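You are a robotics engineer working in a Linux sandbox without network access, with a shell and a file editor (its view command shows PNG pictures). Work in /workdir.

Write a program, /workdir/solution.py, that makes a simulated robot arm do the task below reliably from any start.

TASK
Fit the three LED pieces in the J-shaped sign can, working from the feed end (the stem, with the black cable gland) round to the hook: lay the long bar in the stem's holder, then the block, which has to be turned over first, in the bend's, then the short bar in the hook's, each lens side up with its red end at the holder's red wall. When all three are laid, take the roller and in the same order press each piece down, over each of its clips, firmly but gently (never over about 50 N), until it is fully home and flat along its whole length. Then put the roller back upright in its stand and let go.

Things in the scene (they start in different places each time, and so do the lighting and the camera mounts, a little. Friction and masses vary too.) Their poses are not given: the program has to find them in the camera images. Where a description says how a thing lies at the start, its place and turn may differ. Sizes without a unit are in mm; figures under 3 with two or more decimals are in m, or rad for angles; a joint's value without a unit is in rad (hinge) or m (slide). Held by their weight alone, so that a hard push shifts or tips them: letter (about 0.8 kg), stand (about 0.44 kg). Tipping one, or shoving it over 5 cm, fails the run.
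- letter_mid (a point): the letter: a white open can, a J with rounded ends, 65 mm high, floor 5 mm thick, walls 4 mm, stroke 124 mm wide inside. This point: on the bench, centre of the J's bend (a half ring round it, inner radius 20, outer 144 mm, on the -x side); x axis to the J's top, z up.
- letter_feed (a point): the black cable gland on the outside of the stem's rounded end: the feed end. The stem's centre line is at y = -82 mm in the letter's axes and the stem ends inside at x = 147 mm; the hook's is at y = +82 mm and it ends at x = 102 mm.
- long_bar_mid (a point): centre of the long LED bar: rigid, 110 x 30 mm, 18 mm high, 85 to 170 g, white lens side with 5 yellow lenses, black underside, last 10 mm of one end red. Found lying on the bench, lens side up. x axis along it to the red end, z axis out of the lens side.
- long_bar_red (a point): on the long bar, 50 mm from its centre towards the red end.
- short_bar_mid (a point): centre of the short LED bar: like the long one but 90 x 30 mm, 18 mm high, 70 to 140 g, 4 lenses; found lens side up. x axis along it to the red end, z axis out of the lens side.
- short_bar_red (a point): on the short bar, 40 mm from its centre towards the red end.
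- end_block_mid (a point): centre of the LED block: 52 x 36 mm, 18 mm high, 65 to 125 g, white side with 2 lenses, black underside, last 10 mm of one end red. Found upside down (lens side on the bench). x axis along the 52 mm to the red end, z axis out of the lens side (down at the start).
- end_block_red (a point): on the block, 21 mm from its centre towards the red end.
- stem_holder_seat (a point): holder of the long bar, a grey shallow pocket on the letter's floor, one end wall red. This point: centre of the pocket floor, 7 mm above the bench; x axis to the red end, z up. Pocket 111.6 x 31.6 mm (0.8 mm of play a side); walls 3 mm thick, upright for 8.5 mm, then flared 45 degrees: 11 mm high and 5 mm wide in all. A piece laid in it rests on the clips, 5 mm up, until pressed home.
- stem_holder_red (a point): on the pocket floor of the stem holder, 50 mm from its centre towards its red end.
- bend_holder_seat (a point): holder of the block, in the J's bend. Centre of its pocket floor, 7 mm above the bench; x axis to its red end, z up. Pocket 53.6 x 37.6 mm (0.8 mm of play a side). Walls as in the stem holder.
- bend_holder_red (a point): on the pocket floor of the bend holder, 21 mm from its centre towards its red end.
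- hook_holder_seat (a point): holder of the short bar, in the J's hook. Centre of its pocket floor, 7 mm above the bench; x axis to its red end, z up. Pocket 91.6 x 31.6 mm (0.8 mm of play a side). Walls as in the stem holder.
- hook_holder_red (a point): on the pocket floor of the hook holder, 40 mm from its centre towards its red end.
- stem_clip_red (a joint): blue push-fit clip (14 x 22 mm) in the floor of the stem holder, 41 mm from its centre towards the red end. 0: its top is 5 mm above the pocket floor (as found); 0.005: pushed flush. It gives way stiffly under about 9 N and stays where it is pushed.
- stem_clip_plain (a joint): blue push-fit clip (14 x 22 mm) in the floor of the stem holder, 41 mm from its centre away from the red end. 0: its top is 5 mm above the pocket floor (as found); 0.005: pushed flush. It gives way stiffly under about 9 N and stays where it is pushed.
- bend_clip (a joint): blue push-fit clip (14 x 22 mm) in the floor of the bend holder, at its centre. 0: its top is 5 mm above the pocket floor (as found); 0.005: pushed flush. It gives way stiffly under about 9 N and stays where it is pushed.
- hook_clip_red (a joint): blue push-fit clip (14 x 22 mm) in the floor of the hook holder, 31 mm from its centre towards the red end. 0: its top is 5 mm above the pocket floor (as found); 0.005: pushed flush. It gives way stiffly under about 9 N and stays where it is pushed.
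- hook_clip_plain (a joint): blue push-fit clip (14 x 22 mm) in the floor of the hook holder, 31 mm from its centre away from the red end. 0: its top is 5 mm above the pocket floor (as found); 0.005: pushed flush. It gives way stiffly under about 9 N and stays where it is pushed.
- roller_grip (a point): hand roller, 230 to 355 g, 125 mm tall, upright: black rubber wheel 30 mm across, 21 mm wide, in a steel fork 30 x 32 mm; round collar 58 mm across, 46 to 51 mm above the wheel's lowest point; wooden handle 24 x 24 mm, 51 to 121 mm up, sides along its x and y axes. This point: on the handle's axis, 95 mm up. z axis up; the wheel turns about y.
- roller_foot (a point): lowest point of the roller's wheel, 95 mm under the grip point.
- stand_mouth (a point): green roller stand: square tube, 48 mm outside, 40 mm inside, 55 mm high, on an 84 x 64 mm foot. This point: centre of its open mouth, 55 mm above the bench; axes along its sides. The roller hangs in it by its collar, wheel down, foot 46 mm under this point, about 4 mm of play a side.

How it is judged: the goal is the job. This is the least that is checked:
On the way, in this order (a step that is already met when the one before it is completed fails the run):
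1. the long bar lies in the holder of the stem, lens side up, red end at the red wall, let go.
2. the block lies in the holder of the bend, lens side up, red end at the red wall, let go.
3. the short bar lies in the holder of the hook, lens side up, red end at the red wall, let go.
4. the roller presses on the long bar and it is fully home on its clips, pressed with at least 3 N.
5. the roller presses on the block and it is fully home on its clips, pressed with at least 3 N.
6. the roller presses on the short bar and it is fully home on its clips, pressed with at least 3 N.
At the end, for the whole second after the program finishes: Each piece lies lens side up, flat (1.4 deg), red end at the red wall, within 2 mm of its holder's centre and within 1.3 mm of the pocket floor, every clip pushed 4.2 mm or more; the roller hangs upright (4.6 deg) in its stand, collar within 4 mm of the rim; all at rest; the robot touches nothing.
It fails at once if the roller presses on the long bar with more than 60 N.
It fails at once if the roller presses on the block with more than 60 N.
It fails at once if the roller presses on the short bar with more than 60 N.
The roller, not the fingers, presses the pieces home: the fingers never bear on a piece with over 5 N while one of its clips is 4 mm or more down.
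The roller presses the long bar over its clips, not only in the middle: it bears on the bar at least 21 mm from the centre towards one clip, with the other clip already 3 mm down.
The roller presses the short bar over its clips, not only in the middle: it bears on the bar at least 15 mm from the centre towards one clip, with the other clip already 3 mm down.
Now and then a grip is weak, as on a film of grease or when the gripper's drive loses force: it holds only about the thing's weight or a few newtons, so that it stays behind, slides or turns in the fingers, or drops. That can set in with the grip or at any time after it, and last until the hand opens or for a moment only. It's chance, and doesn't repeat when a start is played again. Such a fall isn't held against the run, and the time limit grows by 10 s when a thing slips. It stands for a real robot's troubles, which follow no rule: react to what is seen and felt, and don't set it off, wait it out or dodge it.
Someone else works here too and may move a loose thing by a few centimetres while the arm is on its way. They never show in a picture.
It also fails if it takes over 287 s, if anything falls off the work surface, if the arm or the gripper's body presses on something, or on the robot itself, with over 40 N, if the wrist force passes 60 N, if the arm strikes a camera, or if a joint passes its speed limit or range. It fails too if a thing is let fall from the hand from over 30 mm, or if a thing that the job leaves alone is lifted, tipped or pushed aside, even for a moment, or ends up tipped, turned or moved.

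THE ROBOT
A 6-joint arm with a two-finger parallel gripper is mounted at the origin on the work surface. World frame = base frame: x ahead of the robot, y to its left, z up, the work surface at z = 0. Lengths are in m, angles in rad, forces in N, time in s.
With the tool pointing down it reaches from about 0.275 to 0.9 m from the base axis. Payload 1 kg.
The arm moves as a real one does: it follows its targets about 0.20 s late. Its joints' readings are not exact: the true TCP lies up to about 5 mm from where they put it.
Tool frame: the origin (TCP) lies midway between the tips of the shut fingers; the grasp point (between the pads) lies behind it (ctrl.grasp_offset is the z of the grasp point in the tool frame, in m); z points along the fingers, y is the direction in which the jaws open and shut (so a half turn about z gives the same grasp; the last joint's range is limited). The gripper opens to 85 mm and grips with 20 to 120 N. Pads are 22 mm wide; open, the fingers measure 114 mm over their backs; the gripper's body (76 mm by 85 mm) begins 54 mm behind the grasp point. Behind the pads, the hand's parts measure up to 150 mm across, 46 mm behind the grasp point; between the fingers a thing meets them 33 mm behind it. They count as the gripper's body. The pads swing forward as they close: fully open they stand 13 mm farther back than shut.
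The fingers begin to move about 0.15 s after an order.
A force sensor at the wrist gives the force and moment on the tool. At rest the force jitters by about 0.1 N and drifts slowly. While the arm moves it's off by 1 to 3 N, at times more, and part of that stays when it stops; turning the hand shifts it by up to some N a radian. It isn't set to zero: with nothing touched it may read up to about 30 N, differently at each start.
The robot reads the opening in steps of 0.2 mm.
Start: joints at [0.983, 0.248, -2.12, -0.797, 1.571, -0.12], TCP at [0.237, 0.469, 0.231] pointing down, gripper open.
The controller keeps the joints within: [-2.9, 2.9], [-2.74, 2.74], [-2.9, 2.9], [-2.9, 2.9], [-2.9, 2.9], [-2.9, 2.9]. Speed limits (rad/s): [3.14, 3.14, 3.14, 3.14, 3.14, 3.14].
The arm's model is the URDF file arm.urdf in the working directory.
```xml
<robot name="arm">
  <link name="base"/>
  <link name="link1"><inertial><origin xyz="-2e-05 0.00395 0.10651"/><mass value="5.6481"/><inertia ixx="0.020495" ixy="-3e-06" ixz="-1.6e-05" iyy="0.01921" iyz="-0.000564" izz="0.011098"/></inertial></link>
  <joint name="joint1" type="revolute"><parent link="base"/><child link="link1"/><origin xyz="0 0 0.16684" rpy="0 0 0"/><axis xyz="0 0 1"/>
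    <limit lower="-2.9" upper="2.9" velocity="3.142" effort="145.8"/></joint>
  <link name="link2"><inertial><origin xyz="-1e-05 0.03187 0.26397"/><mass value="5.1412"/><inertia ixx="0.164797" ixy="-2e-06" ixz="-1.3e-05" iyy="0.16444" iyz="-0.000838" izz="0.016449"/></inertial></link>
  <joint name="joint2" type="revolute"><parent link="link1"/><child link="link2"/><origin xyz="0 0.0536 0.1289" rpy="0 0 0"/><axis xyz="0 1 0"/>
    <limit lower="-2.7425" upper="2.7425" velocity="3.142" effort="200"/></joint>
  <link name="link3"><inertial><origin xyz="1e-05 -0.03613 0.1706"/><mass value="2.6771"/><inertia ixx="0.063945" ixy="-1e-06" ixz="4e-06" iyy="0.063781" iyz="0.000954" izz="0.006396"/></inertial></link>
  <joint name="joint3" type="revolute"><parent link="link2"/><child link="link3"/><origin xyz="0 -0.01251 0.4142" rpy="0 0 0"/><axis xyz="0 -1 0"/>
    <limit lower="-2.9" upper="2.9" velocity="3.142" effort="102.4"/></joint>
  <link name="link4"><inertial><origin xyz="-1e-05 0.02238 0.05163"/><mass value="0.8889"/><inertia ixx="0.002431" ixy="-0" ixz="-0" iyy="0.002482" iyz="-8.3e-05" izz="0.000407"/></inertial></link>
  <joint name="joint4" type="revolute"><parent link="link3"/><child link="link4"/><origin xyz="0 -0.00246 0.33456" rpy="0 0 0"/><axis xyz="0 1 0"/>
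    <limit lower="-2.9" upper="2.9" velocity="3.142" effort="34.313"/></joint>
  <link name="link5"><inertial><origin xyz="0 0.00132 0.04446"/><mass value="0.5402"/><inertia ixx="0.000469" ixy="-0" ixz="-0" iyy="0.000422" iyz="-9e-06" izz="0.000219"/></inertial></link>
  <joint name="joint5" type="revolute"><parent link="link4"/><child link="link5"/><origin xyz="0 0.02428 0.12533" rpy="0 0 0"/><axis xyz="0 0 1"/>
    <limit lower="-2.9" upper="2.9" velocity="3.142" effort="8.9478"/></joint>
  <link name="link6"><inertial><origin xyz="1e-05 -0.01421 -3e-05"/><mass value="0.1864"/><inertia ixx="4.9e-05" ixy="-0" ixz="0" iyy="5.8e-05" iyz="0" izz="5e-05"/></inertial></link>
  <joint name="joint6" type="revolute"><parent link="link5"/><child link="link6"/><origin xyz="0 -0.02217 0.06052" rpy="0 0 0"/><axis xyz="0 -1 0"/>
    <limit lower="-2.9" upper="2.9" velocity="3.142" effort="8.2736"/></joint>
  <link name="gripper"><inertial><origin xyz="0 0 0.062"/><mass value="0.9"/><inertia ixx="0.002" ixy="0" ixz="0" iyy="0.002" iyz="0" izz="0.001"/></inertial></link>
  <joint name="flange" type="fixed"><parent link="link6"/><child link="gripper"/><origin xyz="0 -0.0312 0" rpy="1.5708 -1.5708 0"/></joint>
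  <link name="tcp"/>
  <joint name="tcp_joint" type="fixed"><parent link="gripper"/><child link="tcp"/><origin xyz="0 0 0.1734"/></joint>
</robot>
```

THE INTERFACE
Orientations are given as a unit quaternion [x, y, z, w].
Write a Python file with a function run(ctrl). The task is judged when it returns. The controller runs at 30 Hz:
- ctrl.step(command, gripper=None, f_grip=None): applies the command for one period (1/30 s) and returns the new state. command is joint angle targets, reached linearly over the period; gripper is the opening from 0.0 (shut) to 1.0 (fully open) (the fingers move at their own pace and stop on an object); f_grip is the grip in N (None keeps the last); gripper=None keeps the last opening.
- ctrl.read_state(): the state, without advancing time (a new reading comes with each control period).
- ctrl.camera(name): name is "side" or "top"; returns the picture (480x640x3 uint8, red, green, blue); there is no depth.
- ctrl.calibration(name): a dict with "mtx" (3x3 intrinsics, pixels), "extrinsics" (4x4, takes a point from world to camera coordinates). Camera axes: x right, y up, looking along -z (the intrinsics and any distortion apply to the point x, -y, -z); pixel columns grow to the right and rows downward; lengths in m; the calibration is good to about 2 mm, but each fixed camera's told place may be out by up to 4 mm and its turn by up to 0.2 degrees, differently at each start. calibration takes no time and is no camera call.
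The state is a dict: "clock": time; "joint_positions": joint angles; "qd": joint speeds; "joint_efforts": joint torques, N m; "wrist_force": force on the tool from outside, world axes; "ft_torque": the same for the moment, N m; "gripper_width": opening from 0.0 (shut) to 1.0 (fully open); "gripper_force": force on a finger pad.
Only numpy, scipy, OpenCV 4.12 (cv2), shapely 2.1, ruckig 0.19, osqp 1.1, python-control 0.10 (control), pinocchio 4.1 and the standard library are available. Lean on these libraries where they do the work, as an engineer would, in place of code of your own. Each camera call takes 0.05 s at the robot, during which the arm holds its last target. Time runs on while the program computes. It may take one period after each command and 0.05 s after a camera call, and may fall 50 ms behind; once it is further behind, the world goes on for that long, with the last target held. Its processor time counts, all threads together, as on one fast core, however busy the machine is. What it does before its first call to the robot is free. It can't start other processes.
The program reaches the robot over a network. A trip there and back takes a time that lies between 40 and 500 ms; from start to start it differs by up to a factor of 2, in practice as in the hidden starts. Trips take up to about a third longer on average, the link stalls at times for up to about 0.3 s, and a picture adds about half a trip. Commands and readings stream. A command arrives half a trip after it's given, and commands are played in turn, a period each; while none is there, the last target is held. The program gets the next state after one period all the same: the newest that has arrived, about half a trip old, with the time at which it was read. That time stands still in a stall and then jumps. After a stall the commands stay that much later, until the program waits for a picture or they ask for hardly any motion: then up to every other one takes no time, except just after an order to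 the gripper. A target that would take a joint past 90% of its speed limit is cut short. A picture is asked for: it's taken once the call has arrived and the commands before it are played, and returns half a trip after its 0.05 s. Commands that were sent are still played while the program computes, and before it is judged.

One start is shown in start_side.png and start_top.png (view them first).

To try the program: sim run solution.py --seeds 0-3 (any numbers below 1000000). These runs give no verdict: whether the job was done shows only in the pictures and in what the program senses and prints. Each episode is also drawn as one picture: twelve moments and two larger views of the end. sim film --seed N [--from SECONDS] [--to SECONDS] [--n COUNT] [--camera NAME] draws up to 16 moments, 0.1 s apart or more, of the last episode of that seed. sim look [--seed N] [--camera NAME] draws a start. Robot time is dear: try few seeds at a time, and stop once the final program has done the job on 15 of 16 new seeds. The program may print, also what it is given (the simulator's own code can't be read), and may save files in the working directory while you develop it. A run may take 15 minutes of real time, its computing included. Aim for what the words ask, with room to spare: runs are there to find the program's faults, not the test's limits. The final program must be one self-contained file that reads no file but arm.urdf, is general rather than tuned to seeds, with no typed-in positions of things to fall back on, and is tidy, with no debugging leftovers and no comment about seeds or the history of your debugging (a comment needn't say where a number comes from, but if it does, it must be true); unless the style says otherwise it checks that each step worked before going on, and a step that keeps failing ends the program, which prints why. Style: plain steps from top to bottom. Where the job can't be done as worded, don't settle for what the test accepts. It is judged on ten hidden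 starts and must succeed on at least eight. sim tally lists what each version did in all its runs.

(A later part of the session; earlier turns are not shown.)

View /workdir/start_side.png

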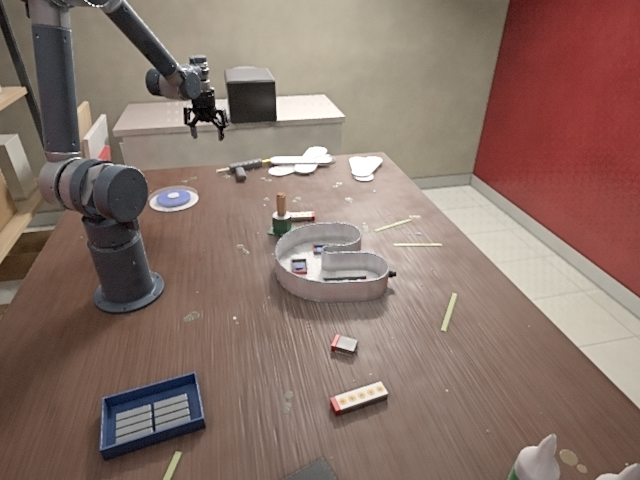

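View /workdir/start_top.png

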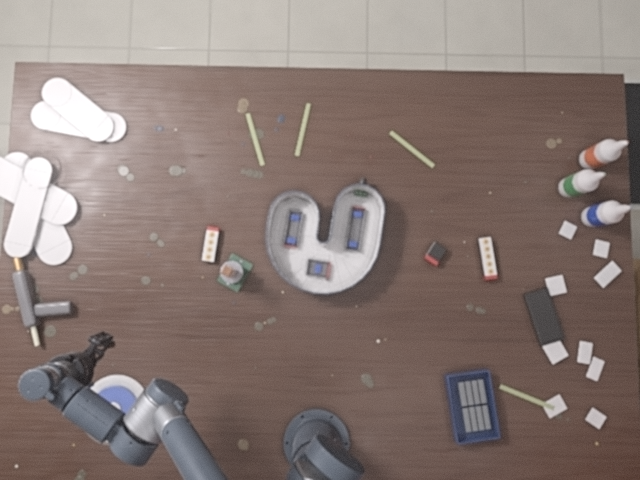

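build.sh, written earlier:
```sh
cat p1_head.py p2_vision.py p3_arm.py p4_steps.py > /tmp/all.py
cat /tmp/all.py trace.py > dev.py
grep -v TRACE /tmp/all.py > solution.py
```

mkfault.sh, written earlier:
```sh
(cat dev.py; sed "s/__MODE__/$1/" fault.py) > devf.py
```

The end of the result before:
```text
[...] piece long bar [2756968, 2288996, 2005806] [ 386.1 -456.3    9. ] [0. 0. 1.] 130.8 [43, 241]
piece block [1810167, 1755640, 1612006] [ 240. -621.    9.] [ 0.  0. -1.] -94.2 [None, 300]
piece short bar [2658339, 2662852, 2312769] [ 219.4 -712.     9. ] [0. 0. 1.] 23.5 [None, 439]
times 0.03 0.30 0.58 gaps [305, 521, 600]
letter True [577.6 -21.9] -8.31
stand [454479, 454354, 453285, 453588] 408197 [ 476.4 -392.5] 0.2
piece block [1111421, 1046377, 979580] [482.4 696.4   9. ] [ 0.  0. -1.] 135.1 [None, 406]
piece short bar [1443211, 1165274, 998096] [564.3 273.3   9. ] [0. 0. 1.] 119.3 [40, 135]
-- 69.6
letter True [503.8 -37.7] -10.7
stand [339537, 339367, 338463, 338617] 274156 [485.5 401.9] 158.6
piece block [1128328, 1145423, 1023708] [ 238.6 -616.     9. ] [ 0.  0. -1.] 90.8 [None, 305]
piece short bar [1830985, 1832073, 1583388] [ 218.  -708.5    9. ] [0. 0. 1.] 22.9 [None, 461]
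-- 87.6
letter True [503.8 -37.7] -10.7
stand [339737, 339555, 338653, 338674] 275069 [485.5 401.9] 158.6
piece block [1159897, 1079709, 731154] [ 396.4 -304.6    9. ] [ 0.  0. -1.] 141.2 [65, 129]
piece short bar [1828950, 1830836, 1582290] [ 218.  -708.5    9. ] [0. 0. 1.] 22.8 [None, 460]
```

```bash
cd /workdir && cat p1_head.py p2_vision.py
```

```bash
cd /workdir && cat p3_arm.py
```

```bash
cd /workdir && cat p4_steps.py; cat build.sh trace.py fault.py mkfault.sh vtest.py replay.py
```

```text
"""Fit three LED pieces in the J-shaped sign can and press them home with the roller.

The top camera finds everything. Heights come from touch. The sideways disagreement
between camera and arm is measured by showing each piece to the camera above its holder.
Lengths are in m, angles in rad, forces in N; poses are 4 x 4 matrices.
"""
import itertools
from dataclasses import dataclass

import cv2
import numpy as np
import pinocchio as pin
import ruckig
import shapely
from scipy import ndimage
from scipy.optimize import least_squares, linear_sum_assignment
from scipy.spatial.transform import Rotation
from scipy.special import expit

MM = 0.001
UP = np.array([0.0, 0.0, 1.0])


class Failed(Exception):
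    """The job cannot go on."""


class Retry(Exception):
    """One attempt at a step went wrong; the step can be tried again."""


def pose(position=(0, 0, 0), turn=(0, 0, 0)):
    """The pose with this position and this rotation vector."""
    result = np.eye(4)
    result[:3, :3] = Rotation.from_rotvec(turn).as_matrix()
    result[:3, 3] = position
    return result


def flat(x, y, z, yaw):
    return pose((x, y, z), (0, 0, yaw))


def shifted(frame, offset):
    return pose(offset) @ frame


def at_height(frame, z):
    return shifted(frame, (z - frame[2, 3]) * UP)


def turned(frame, turn):
    """The pose turned about its own origin by a rotation vector in world axes."""
    return pose(frame[:3, 3], turn) @ shifted(frame, -frame[:3, 3])


def carry(frame, points):
    """Points given in a frame, in the axes that the frame itself is given in."""
    return np.asarray(points) @ frame[:3, :3].T + frame[:3, 3]


def yaw_of(frame):
    return np.arctan2(frame[1, 0], frame[0, 0])


def corners(low, high):
    return np.array(list(itertools.product(*zip(low, high))))


# ---------------------------------------------------------------- the things

PIECE_HEIGHT = 18 * MM
RED_LENGTH = 10 * MM
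LETTER_HEIGHT = 65 * MM
FLOOR_TOP = 5 * MM
POCKET_FLOOR = 7 * MM
CLIP_TOP = 12 * MM
HOLDER_TOP = 18 * MM
STAND_HEIGHT = 55 * MM
ROLLER_HEIGHT = 125 * MM
ROLLER_GRIP = 95 * MM            # above the wheel's lowest point
HANGING_FOOT = 9 * MM            # the wheel above the bench, with the roller in its stand
COLLAR_TOP = 51 * MM
HANDLE_WIDTH = 24 * MM


@dataclass(frozen=True, eq=False)
class Piece:
    name: str
    length: float
    width: float
    lens_count: int
    seat: tuple      # its holder in the letter's axes: x, y, direction of the red wall
    clips: tuple     # along the holder

    @property
    def half(self):
        return np.array([self.length, self.width, PIECE_HEIGHT]) / 2

    @property
    def box(self):
        return corners(-self.half, self.half)

    @property
    def lenses(self):
        """Lens centres in the piece's axes: evenly spread over its white part."""
        pitch = (self.length - RED_LENGTH) / self.lens_count
        return np.array([(pitch * (i + 0.5) - self.length / 2, 0, PIECE_HEIGHT / 2)
                         for i in range(self.lens_count)])

    @property
    def laid(self):
        """Its pose in the letter's axes when it rests on its clips."""
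        return flat(self.seat[0], self.seat[1], CLIP_TOP + PIECE_HEIGHT / 2, self.seat[2])


# The holders' places along the stroke, and their red ends, were read off camera pictures.
LONG_BAR = Piece("long bar", 110 * MM, 30 * MM, 5, (38 * MM, -82 * MM, 0), (41 * MM, -41 * MM))
BLOCK = Piece("block", 52 * MM, 36 * MM, 2, (-82 * MM, 0, -np.pi / 2), (0.0,))
SHORT_BAR = Piece("short bar", 90 * MM, 30 * MM, 4, (12 * MM, 82 * MM, np.pi), (31 * MM, -31 * MM))
PIECES = (LONG_BAR, BLOCK, SHORT_BAR)

STROKE = shapely.LineString(
    [(85 * MM, -82 * MM)]
    + [(-82 * MM * np.sin(a), -82 * MM * np.cos(a)) for a in np.linspace(0, np.pi, 19)]
    + [(40 * MM, 82 * MM)])
LETTER_OUTSIDE = STROKE.buffer(66 * MM, quad_segs=6)
LETTER_WALL = LETTER_OUTSIDE - STROKE.buffer(62 * MM, quad_segs=6)
GLAND = shapely.box(150 * MM, -94 * MM, 180 * MM, -70 * MM)
STAND_FOOT = corners((-42 * MM, -32 * MM, 0), (42 * MM, 32 * MM, 6 * MM))
STAND_TUBE = corners((-24 * MM, -24 * MM, 0), (24 * MM, 24 * MM, STAND_HEIGHT))
HANDLE = corners((-12 * MM, -12 * MM, COLLAR_TOP), (12 * MM, 12 * MM, ROLLER_HEIGHT))
FORK = corners((-16 * MM, -16 * MM, 0), (16 * MM, 16 * MM, 46 * MM))


def footprint(points):
    return shapely.convex_hull(shapely.multipoints(points[:, :2]))


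def placed(frame, shape):
    """A flat shape given in a frame, in world axes."""
    return shapely.transform(shape, lambda xy: xy @ frame[:2, :2].T + frame[:2, 3])


def holder_outline(piece, letter):
    return footprint(carry(letter @ piece.laid, piece.box)).buffer(6 * MM, join_style="mitre")


def resting(piece, frame, support=0.0):
    """The pose raised or lowered until the piece stands on a surface of this height."""
    return shifted(frame, (support - carry(frame, piece.box)[:, 2].min()) * UP)


# ---------------------------------------------------------------- seeing

class Camera:
    def __init__(self, calibration):
        self.intrinsics = np.asarray(calibration["mtx"], float)
        self.from_world = np.diag([1.0, -1.0, -1.0, 1.0]) @ np.asarray(calibration["extrinsics"])
        self.centre = np.linalg.inv(self.from_world)[:3, 3]

    def project(self, points):
        image = carry(self.from_world, points) @ self.intrinsics.T
        return image[..., :2] / image[..., 2:]

    def on_plane(self, pixels, z):
        """The points at height z that these pixels show."""
        pixels = np.reshape(pixels, (-1, 2))
        rays = np.c_[pixels, np.ones(len(pixels))] @ np.linalg.inv(self.intrinsics).T
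        rays = rays @ self.from_world[:3, :3]
        return self.centre + rays * ((z - self.centre[2]) / rays[:, 2:])


def blur(image, sigma):
    return cv2.GaussianBlur(image, (0, 0), sigma)


def sample(image, pixels):
    return ndimage.map_coordinates(image, [pixels[..., 1], pixels[..., 0]], order=1)


def redness(image):
    red, green, blue = cv2.split(image)
    return np.minimum(red - 2 * green + blue, 2 * (red - green))


def lensness(image):
    """High on small yellow spots with white around them."""
    _, green, blue = cv2.split(image)
    yellow = np.maximum(green - blue, 0)
    return (blur(yellow, 1.3) - blur(yellow, 4)) * (blur(green, 2) > 90)


def blobs(mask, smallest, largest):
    """The pixels (column, row) of each connected patch of a fitting area."""
    _, labels, stats, _ = cv2.connectedComponentsWithStats(mask.astype(np.uint8))
    return [np.argwhere(labels[y:y + h, x:x + w] == i)[:, ::-1] + (x, y)
            for i, (x, y, w, h, area) in enumerate(stats) if i and smallest <= area <= largest]


def lens_pixels(image):
    """Centres of lens-like spots, to a fraction of a pixel."""
    spot = lensness(image)
    peak = (spot == cv2.dilate(spot, np.ones((5, 5)))) & (spot > 5)
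    v, u = np.array(np.nonzero(peak[1:-1, 1:-1])) + 1

    def vertex(before, after):
        return (after - before) / (2 * (2 * spot[v, u] - before - after) + 1e-6)

    return np.c_[u + vertex(spot[v, u - 1], spot[v, u + 1]),
                 v + vertex(spot[v - 1, u], spot[v + 1, u])]


def clip_pixels(image):
    """Centres of blue patches of a clip's size."""
    red, green, blue = cv2.split(image)
    blueness = blue - (red + green) / 2
    is_blue = blur(blueness / (image.mean(2) + 20), 0.8) > 0.2
    centres = []
    for patch in blobs(cv2.dilate(is_blue.astype(np.uint8), np.ones((3, 3))), 30, 190):
        values = blueness[patch[:, 1], patch[:, 0]]
        centres.append(np.average(patch, 0, np.clip(values / np.percentile(values, 92) - 0.4, 0, 0.5)))
    return np.reshape(centres, (-1, 2))


def as_complex(points):
    return points[:, 0] + 1j * points[:, 1]


def rigid_fit(model, seen):
    """The flat pose that lays model points on seen points, both as complex numbers."""
    yaw = np.angle(np.vdot(model - model.mean(), seen - seen.mean()))
    origin = seen.mean() - model.mean() * np.exp(1j * yaw)
    return flat(origin.real, origin.imag, 0, yaw)


def find_letter(clips, lenses, seen_clips, seen_lenses, last):
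    """The letter's pose from the clips and laid lenses it is known to show, or None."""
    model, seen = np.r_[clips, lenses], np.r_[seen_clips, seen_lenses]
    alike = (np.arange(len(model)) < len(clips))[:, None] == (np.arange(len(seen)) < len(seen_clips))
    i, m = np.nonzero(alike)
    span, seen_span = model[i][:, None] - model[i], seen[m][:, None] - seen[m]
    first, second = np.nonzero(np.triu((abs(span) > 50 * MM) & (abs(abs(span) - abs(seen_span)) < 3 * MM)))
    spin = np.exp(1j * np.angle(seen_span[first, second] / span[first, second]))
    origin = seen[m[first]] - spin * model[i[first]]
    if last is not None:
        near = ((abs(origin - complex(*last[:2, 3])) < 90 * MM)
                & (abs(np.angle(spin / np.exp(1j * yaw_of(last)))) < 0.6))
        spin, origin = spin[near], origin[near]
    if not len(spin):
        return None
    gaps = np.where(alike, abs((origin[:, None] + spin[:, None] * model)[..., None] - seen), np.inf)
    best = gaps[np.minimum(gaps.min(2), 4 * MM).sum(1).argmin()]
    matched = best.min(1) < 3.5 * MM
    if matched.sum() < max(3, 0.6 * len(model)):
        return None
    model, seen = model[matched], seen[best.argmin(1)[matched]]
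    if last is not None and abs(complex(*last[:2, 3]) + np.exp(1j * yaw_of(last)) * model - seen).mean() < 0.6 * MM:
        return last
    return rigid_fit(model, seen)


# Rough colours of upward faces and side faces. A fit adapts them to the light.
COLOURS = {"white": ((235, 232, 220), (120, 115, 105)), "black": ((78, 78, 80), (50, 48, 48)),
           "red": ((205, 85, 88), (140, 45, 50)), "lens": ((220, 200, 135), (150, 135, 90)),
           "green": ((80, 120, 95), (45, 70, 55)), "steel": ((180, 180, 185), (120, 120, 120)),
           "wood": ((195, 150, 120), (160, 120, 90)), "hollow": ((35, 55, 45), (35, 55, 45))}


def box_faces(colour, box, hidden=()):
    """Faces (colour, outline, outward normal) of a box, but for those with a hidden normal."""
    faces = []
    for axis, side in itertools.product(range(3), (0, 1)):
        normal = np.eye(3)[axis] * (2 * side - 1)
        if tuple(normal) not in hidden:
            outline = np.take(box.reshape(2, 2, 2, 3), side, axis).reshape(4, 3)[[0, 1, 3, 2]]
            faces.append((colour, outline, normal))
    return faces


def disc_face(colour, centre, radius, sides):
    angles = np.arange(sides) * 2 * np.pi / sides
    return colour, centre + radius * np.c_[np.cos(angles), np.sin(angles), 0 * angles], UP


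def piece_layers(piece):
    """A piece's look: layers of faces, each layer painted over those before it."""
    x, y, z = piece.half
    red, white = x - RED_LENGTH, 6 * MM - z
    body = (box_faces("black", corners((-x, -y, -z), (red, y, white)), [(1, 0, 0), (0, 0, 1)])
            + box_faces("white", corners((-x, -y, white), (red, y, z)), [(1, 0, 0), (0, 0, -1)])
            + box_faces("red", corners((red, -y, -z), (x, y, z)), [(-1, 0, 0)]))
    return [body, [disc_face("lens", lens, 7 * MM, 4) for lens in piece.lenses]]


def stand_layers(with_roller):
    """The stand's look, empty or with the roller hanging in it."""
    layers = [box_faces("green", STAND_FOOT), box_faces("green", STAND_TUBE)]
    if with_roller:
        return layers + [[disc_face("steel", (HANGING_FOOT + 50 * MM) * UP, 29.3 * MM, 16)],
                         box_faces("wood", HANDLE + HANGING_FOOT * UP)]
    mouth = corners((-20 * MM, -20 * MM, STAND_HEIGHT), (20 * MM, 20 * MM, STAND_HEIGHT))
    return layers + [box_faces("hollow", mouth)[-1:]]


class Patch:
    """The part of a picture round some points, to be explained by a thing on a background."""

    def __init__(self, camera, image, background, points, margin, brightness_weight):
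        self.camera, self.brightness_weight = camera, brightness_weight
        outline = cv2.convexHull(camera.project(points).round().astype(np.int32))
        mask = np.zeros(image.shape[:2], np.uint8)
        cv2.fillConvexPoly(mask, outline, 1)
        cv2.polylines(mask, [outline], True, 1, 2 * margin)
        self.pixels = cv2.findNonZero(mask).reshape(-1, 2)
        u, v = self.pixels.T
        self.image, self.background = image[v, u], background[v, u]

    def coverage(self, outline):
        """The blurred share of each pixel under a polygon whose opposite sides are parallel."""
        ring = self.camera.project(outline)
        edges = np.roll(ring, -1, 0) - ring
        inward = edges[:, ::-1] * (1, -1) / (np.linalg.norm(edges, axis=1)[:, None] + 1e-9)
        inward *= np.sign(((ring.mean(0) - ring) * inward).sum())
        inside = expit((inward @ self.pixels.T - (inward * ring).sum(1)[:, None]) / 0.5)
        pairs = len(ring) // 2
        return np.maximum(inside[:pairs] + inside[pairs:] - 1, 0).min(0)

    def misfit(self, layers, frame):
        """What is left of the picture, and of the rough colours, with the thing at this pose."""
        shares = {}
        for layer in layers:
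            painted = {}
            for colour, outline, normal in layer:
                outline, normal = carry(frame, outline), frame[:3, :3] @ normal
                if normal @ (self.camera.centre - outline[0]) > 0:
                    shade = colour, int(normal[2] < 0.7)
                    painted[shade] = painted.get(shade, 0) + self.coverage(outline)
            bare = 1 - np.minimum(sum(painted.values()), 1)
            shares = {shade: shares.get(shade, 0) * bare + painted.get(shade, 0)
                      for shade in {**shares, **painted}}
        weights = np.array(list(shares.values())).T
        rough = np.array([COLOURS[colour][side] for colour, side in shares])
        rest = self.image - weights @ rough - (1 - weights.sum(1))[:, None] * self.background
        change = np.linalg.solve(weights.T @ weights + 4 * np.eye(len(rough)), weights.T @ rest)
        return np.vstack([self.unshadowed(rest - weights @ change),
                          2 * np.linalg.norm(self.unshadowed(change), axis=0)]).ravel()

    def unshadowed(self, difference):
        """Colour differences with less weight on brightness, which shadows and glare change."""
        return difference - (1 - self.brightness_weight) * difference.mean(1, keepdims=True)

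    def gain(self, layers, frame):
        """How much better the thing explains the picture than the bare background does."""
        bare = self.unshadowed(self.image - self.background)
        return np.sum(bare ** 2) - np.sum(self.misfit(layers, frame) ** 2)

    def fit(self, layers, frame):
        """The pose, slid and turned on the bench, at which the thing explains the picture best."""
        def moved(x):
            steps = x - 100      # offset, so that the solver's relative steps have a useful size
            return shifted(turned(frame, 0.03 * steps[2] * UP), (steps[0] * MM, steps[1] * MM, 0))

        return moved(least_squares(lambda x: self.misfit(layers, moved(x)), np.full(3, 100.0),
                                   diff_step=1e-3, ftol=1e-3, max_nfev=12).x)


LENS_UP, LENS_DOWN = pose(), pose(turn=(np.pi, 0, 0))
LIES = (LENS_UP, LENS_DOWN, pose(turn=(np.pi / 2, 0, 0)), pose(turn=(-np.pi / 2, 0, 0)),
        pose(turn=(0, -np.pi / 2, 0)))


def lies_alike(one, other):
    """Whether two poses have the same face up and, unless lens up or down, face the same way."""
    return one[2, :3] @ other[2, :3] > 0.9 and one[:3, 2] @ other[:3, 2] > 0.7


def long_axis(camera, pixels):
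    spread = np.cov(camera.on_plane(pixels, 0)[:, :2].T)
    return np.arctan2(2 * spread[0, 1], spread[0, 0] - spread[1, 1]) / 2


def piece_marks(camera, image, background, stand):
    """What may be a piece: its red end, its brilliant top (glare can drown the red), or both."""
    red = blur(redness(image) - redness(background), 0.8) > 24
    brilliant = (image.min(2) > 215) & (image.min(2) > background.min(2) + 40)
    marks = []
    for pixels in blobs(cv2.dilate((red | brilliant).astype(np.uint8), np.ones((3, 3))), 25, 2500):
        place = camera.on_plane(pixels.mean(0), STAND_HEIGHT)[0]
        if not within_reach(place) or np.linalg.norm(place[:2] - stand[:2, 3]) < 40 * MM:
            continue
        u, v = pixels.T
        red_end, top = pixels[red[v, u]], pixels[brilliant[v, u]]
        if len(red_end) >= 12 or len(top) >= 60:
            marks.append((red_end if len(red_end) >= 12 else None, top if len(top) >= 60 else None))
    return marks


def guess_poses(piece, camera, mark, support):
    """Every way in which the piece could lie and show this red end or this brilliant top."""
    red_end, top = mark
    anchors = []
    if red_end is not None:
        anchors.append((red_end, piece.length / 2 - RED_LENGTH / 2, 1))
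    if top is not None and (red_end is None or len(red_end) < 30):
        anchors.append((top, 0.0, 0))
    for (pixels, along, parity), lie, quarter in itertools.product(anchors, LIES, range(4)):
        if quarter % 2 != parity and (abs(lie[2, 2]) > 0.5 or pixels is top):
            continue
        frame = resting(piece, turned(lie, (long_axis(camera, pixels) + quarter * np.pi / 2) * UP), support)
        anchor = carry(frame, (along, 0, 0))
        anchor[2] = carry(frame, piece.box)[:, 2].max() - 2 * MM
        yield shifted(frame, camera.on_plane(pixels.mean(0), anchor[2])[0] - anchor)


def find_pieces(pieces, camera, image, background, letter, marks, favour):
    """Poses of the pieces that the marks show. `favour(piece, pose, mark)` weighs a pose's odds."""
    inside = placed(letter, LETTER_OUTSIDE)
    guesses = {}
    for (column, mark), piece in itertools.product(enumerate(marks), pieces):
        x, y, _ = camera.on_plane((mark[1] if mark[0] is None else mark[0]).mean(0), PIECE_HEIGHT)[0]
        layers, rated = piece_layers(piece), []
        for frame in guess_poses(piece, camera, mark, CLIP_TOP * shapely.contains_xy(inside, x, y)):
            patch = Patch(camera, image, background, carry(frame, piece.box), 4, 0.35)
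            rated.append((favour(piece, frame, mark) * patch.gain(layers, frame), frame, patch))
        guesses[piece, column] = sorted(rated, key=lambda guess: -guess[0])[:3]
    gains = [[guesses[piece, column][0][0] for column in range(len(marks))] for piece in pieces]
    found = {}
    for row, column in zip(*linear_sum_assignment(np.reshape(gains, (len(pieces), -1)), maximize=True)):
        piece, fits = pieces[row], []
        layers = piece_layers(piece)
        for _, frame, patch in guesses[piece, column]:
            frame = patch.fit(layers, frame)
            fits.append((favour(piece, frame, marks[column]) * patch.gain(layers, frame), frame))
        gain, frame = max(fits, key=lambda fit: fit[0])
        TRACE("piece", piece.name, [int(f[0]) for f in fits], np.round(frame[:3, 3] * 1e3, 1), np.round(frame[2, :3], 1), round(np.degrees(yaw_of(frame)), 1), [None if m is None else len(m) for m in marks[column]])
        if gain > 30000:
            found[piece] = frame
    return found


def find_stand(camera, image, background, with_roller, last):
    """The stand's pose, or None if it is not seen or does not hold the roller as it should."""
    greenness = blur(image[..., 1] - image[..., 0], 1)
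    unlike_bench = greenness - (background[..., 1] - background[..., 0]) > 12
    is_green = (greenness > 4) & (blur(image[..., 1] - image[..., 2], 1) > 2)
    layers = stand_layers(with_roller)
    outline = np.vstack([STAND_FOOT, HANDLE + HANGING_FOOT * UP])
    guesses = []
    for pixels in blobs(unlike_bench, 200, 3000):
        green = pixels[is_green[pixels[:, 1], pixels[:, 0]]]
        if len(green) < 20:
            continue
        place = camera.on_plane(green.mean(0), 0)[0]
        if not within_reach(place) or (last is not None and np.linalg.norm(place - last[:3, 3]) > 0.12):
            continue
        for part, yaw in itertools.product((pixels, green), np.arange(8) * np.pi / 8):
            x, y, _ = camera.on_plane(cv2.minAreaRect(part.astype(np.float32))[0], 15 * MM)[0]
            frame = flat(x, y, 0, yaw)
            patch = Patch(camera, image, background, carry(frame, outline), 5, 0.08)
            guesses.append((patch.gain(layers, frame), frame, patch))
    fits = []
    for _, frame, patch in sorted(guesses, key=lambda guess: -guess[0])[:4]:
        frame = patch.fit(layers, frame)
        fits.append((patch.gain(layers, frame), frame, patch))
    if not fits:
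        return None
    gain, frame, patch = max(fits, key=lambda fit: fit[0])
    TRACE("stand", [int(f[0]) for f in fits], int(patch.gain(stand_layers(not with_roller), frame)), np.round(frame[:2, 3] * 1e3, 1), round(np.degrees(yaw_of(frame)), 1))
    if with_roller and gain < patch.gain(stand_layers(False), frame):
        return None
    return frame


def has_shifted(pixels, before, now):
    """Whether the part of a picture round these pixels is best matched elsewhere in a later one."""
    x, y, w, h = cv2.boundingRect(pixels.astype(np.float32))
    if not (0 <= x < before.shape[1] - w and 0 <= y < before.shape[0] - h):
        return False
    before, now = (cv2.copyMakeBorder(image, *[22] * 4, cv2.BORDER_REPLICATE) for image in (before, now))
    match = cv2.matchTemplate(now[y:y + h + 44, x:x + w + 44],
                              before[y + 20:y + h + 24, x + 20:x + w + 24], cv2.TM_CCOEFF_NORMED)
    TRACE("side check", cv2.minMaxLoc(match)[3], round(float(match.max()), 2))
    return np.abs(np.subtract(cv2.minMaxLoc(match)[3], 20)).max() > 1


def within_reach(place):
    return 0.28 < np.hypot(place[0], place[1]) < 0.85 and place[0] > 0.2


class Scene:
    """What the cameras have shown, in the top camera's idea of the world."""

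    def __init__(self, ctrl):
        self.ctrl = ctrl
        self.top, self.side = Camera(ctrl.calibration("top")), Camera(ctrl.calibration("side"))
        self.letter = None
        self.loose = {LONG_BAR: LENS_UP, BLOCK: LENS_DOWN, SHORT_BAR: LENS_UP}
        self.laid = {}               # piece: its lenses in the letter's axes
        self.stand = None
        self.clutter = shapely.Polygon()
        self.tidy_letter = None      # a picture without loose pieces in the letter, and its pose
        self.alarm = None            # where the side camera last reported a change
        self.image = self.side_image = self.background = self.lenses = None

    def picture(self, name="top"):
        return self.ctrl.camera(name).astype(np.float32)

    def look(self):
        """Take both pictures and find the letter."""
        self.side_image, self.image = self.picture("side"), self.picture()
        clips = [carry(piece.laid, (x, 0, 0)) for piece in PIECES if piece not in self.laid for x in piece.clips]
        self.lenses = self.top.on_plane(lens_pixels(self.image), CLIP_TOP + PIECE_HEIGHT)
        self.lenses = self.lenses[[within_reach(lens) for lens in self.lenses]]
        letter = find_letter(as_complex(np.reshape(clips, (-1, 3))),
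                             as_complex(np.vstack([np.zeros((0, 3)), *self.laid.values()])),
                             as_complex(self.top.on_plane(clip_pixels(self.image), CLIP_TOP)),
                             as_complex(self.lenses), self.letter)
        if letter is not None:
            self.letter = letter
        elif self.letter is None or has_shifted(self.side.project(self.letter_box()),
                                                self.tidy_letter[2], self.side_image):
            raise Retry("the letter is not to be seen")
        TRACE("letter", letter is not None, np.round(self.letter[:2, 3] * 1e3, 1), round(np.degrees(yaw_of(self.letter)), 2))
        if self.tidy_letter is None:
            self.remember_letter()
        self.background = self.empty_picture()

    def remember_letter(self):
        self.tidy_letter = self.image, self.letter, self.side_image

    def letter_box(self):
        x0, y0, x1, y1 = LETTER_OUTSIDE.bounds
        return carry(self.letter, corners((x0, y0, 0), (x1, y1, LETTER_HEIGHT)))

    def empty_picture(self):
        """The last top picture as it would be without loose pieces and stand."""
        rim = shapely.get_coordinates(placed(self.letter, LETTER_OUTSIDE))
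        mask = np.zeros(self.image.shape[:2], np.uint8)
        for z in np.linspace(0, LETTER_HEIGHT, 4):
            outline = self.top.project(np.c_[rim, np.full(len(rim), z)])
            cv2.fillPoly(mask, [outline.round().astype(np.int32)], 1)
        mask = cv2.dilate(mask, np.ones((3, 3))) > 0
        bench = self.image.astype(np.uint8)
        bench[mask] = np.median(bench[(cv2.dilate(mask.astype(np.uint8), np.ones((31, 31))) > 0) & ~mask], 0)
        background = cv2.medianBlur(bench, 51).astype(np.float32)
        picture, letter, _ = self.tidy_letter
        marks = np.array([(0.1, 0, CLIP_TOP), (-0.1, 0.1, CLIP_TOP), (-0.1, -0.1, CLIP_TOP)])
        warp = cv2.getAffineTransform(*(self.top.project(carry(frame, marks)).astype(np.float32)
                                        for frame in (letter, self.letter)))
        background[mask] = cv2.warpAffine(picture, warp, mask.shape[::-1])[mask]
        return background

    def find_loose(self):
        """Update the loose pieces and the clutter from the last look; give the pieces seen."""
        side_red = blur(redness(self.side_image), 2.5)

        def favour(piece, frame, mark):
            odds = 1.15 if lies_alike(frame, self.loose[piece]) else 1.0
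            if mark[0] is None or len(mark[0]) < 30:     # ask the side camera which end is red
                ends = carry(frame, np.outer((1, -1), (piece.length / 2, 0, 0)))
                red, plain = sample(side_red, self.side.project(ends))
                odds *= 1 + 0.05 * np.clip((red - plain) / 20, -1, 1)
            return odds

        marks = piece_marks(self.top, self.image, self.background, self.stand)
        found = find_pieces(list(self.loose), self.top, self.image, self.background, self.letter, marks, favour)
        self.loose.update(found)
        known = shapely.union_all([footprint(carry(frame, piece.box)) for piece, frame in found.items()]
                                  + [placed(self.letter, LETTER_OUTSIDE)]).buffer(8 * MM)
        change = self.image - self.background
        odd = cv2.morphologyEx((change[..., 1] > 45).astype(np.uint8), cv2.MORPH_OPEN, np.ones((3, 3)))
        shapes = [footprint(self.top.on_plane(patch, 0)) for patch in blobs(odd, 70, 5000)]
        self.clutter = shapely.union_all([shape.buffer(2 * MM) for shape in shapes
                                          if not known.contains(shape.centroid)])
        return found

    def find_stand(self, with_roller=True):
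        found = find_stand(self.top, self.image, self.background, with_roller, self.stand)
        if found is None:
            raise Retry("the roller is not to be seen in its stand" if with_roller
                        else "the stand is not to be seen")
        self.stand = found

    def lenses_in_holder(self, piece):
        """The piece's lenses in the letter's axes if it lies true in its holder, else None."""
        if not len(self.lenses):
            return None
        seen = carry(np.linalg.inv(self.letter @ piece.laid), self.lenses)
        nearest = seen[np.linalg.norm(piece.lenses[:, None] - seen, axis=2).argmin(1)]
        error = nearest - piece.lenses
        TRACE("in holder", piece.name, np.round(error[:, :2].T * 1e3, 1).tolist())
        if np.abs(error.mean(0)).max() > 2.3 * MM or np.abs(error).max() > 3 * MM:
            return None
        return carry(piece.laid, nearest)

    def has_moved(self, points, hand=None):
        """Whether the thing at these points has left the place where the last look showed it.

        The side camera is asked, unless the hand (given as points) is in its way.
        """
        name, camera, before = "side", self.side, self.side_image
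        if hand is not None:
            thing, cover = (footprint(camera.project(part)) for part in (points, hand))
            if (thing & cover).area > 0.25 * thing.area:
                name, camera, before = "top", self.top, self.image
        if not has_shifted(camera.project(points), before, self.picture(name)):
            return False
        # A second alarm for the same place means that the arm hides the thing.
        repeated = self.alarm is not None and np.linalg.norm(points.mean(0) - self.alarm) < 3 * MM
        self.alarm = points.mean(0)
        return not repeated
```

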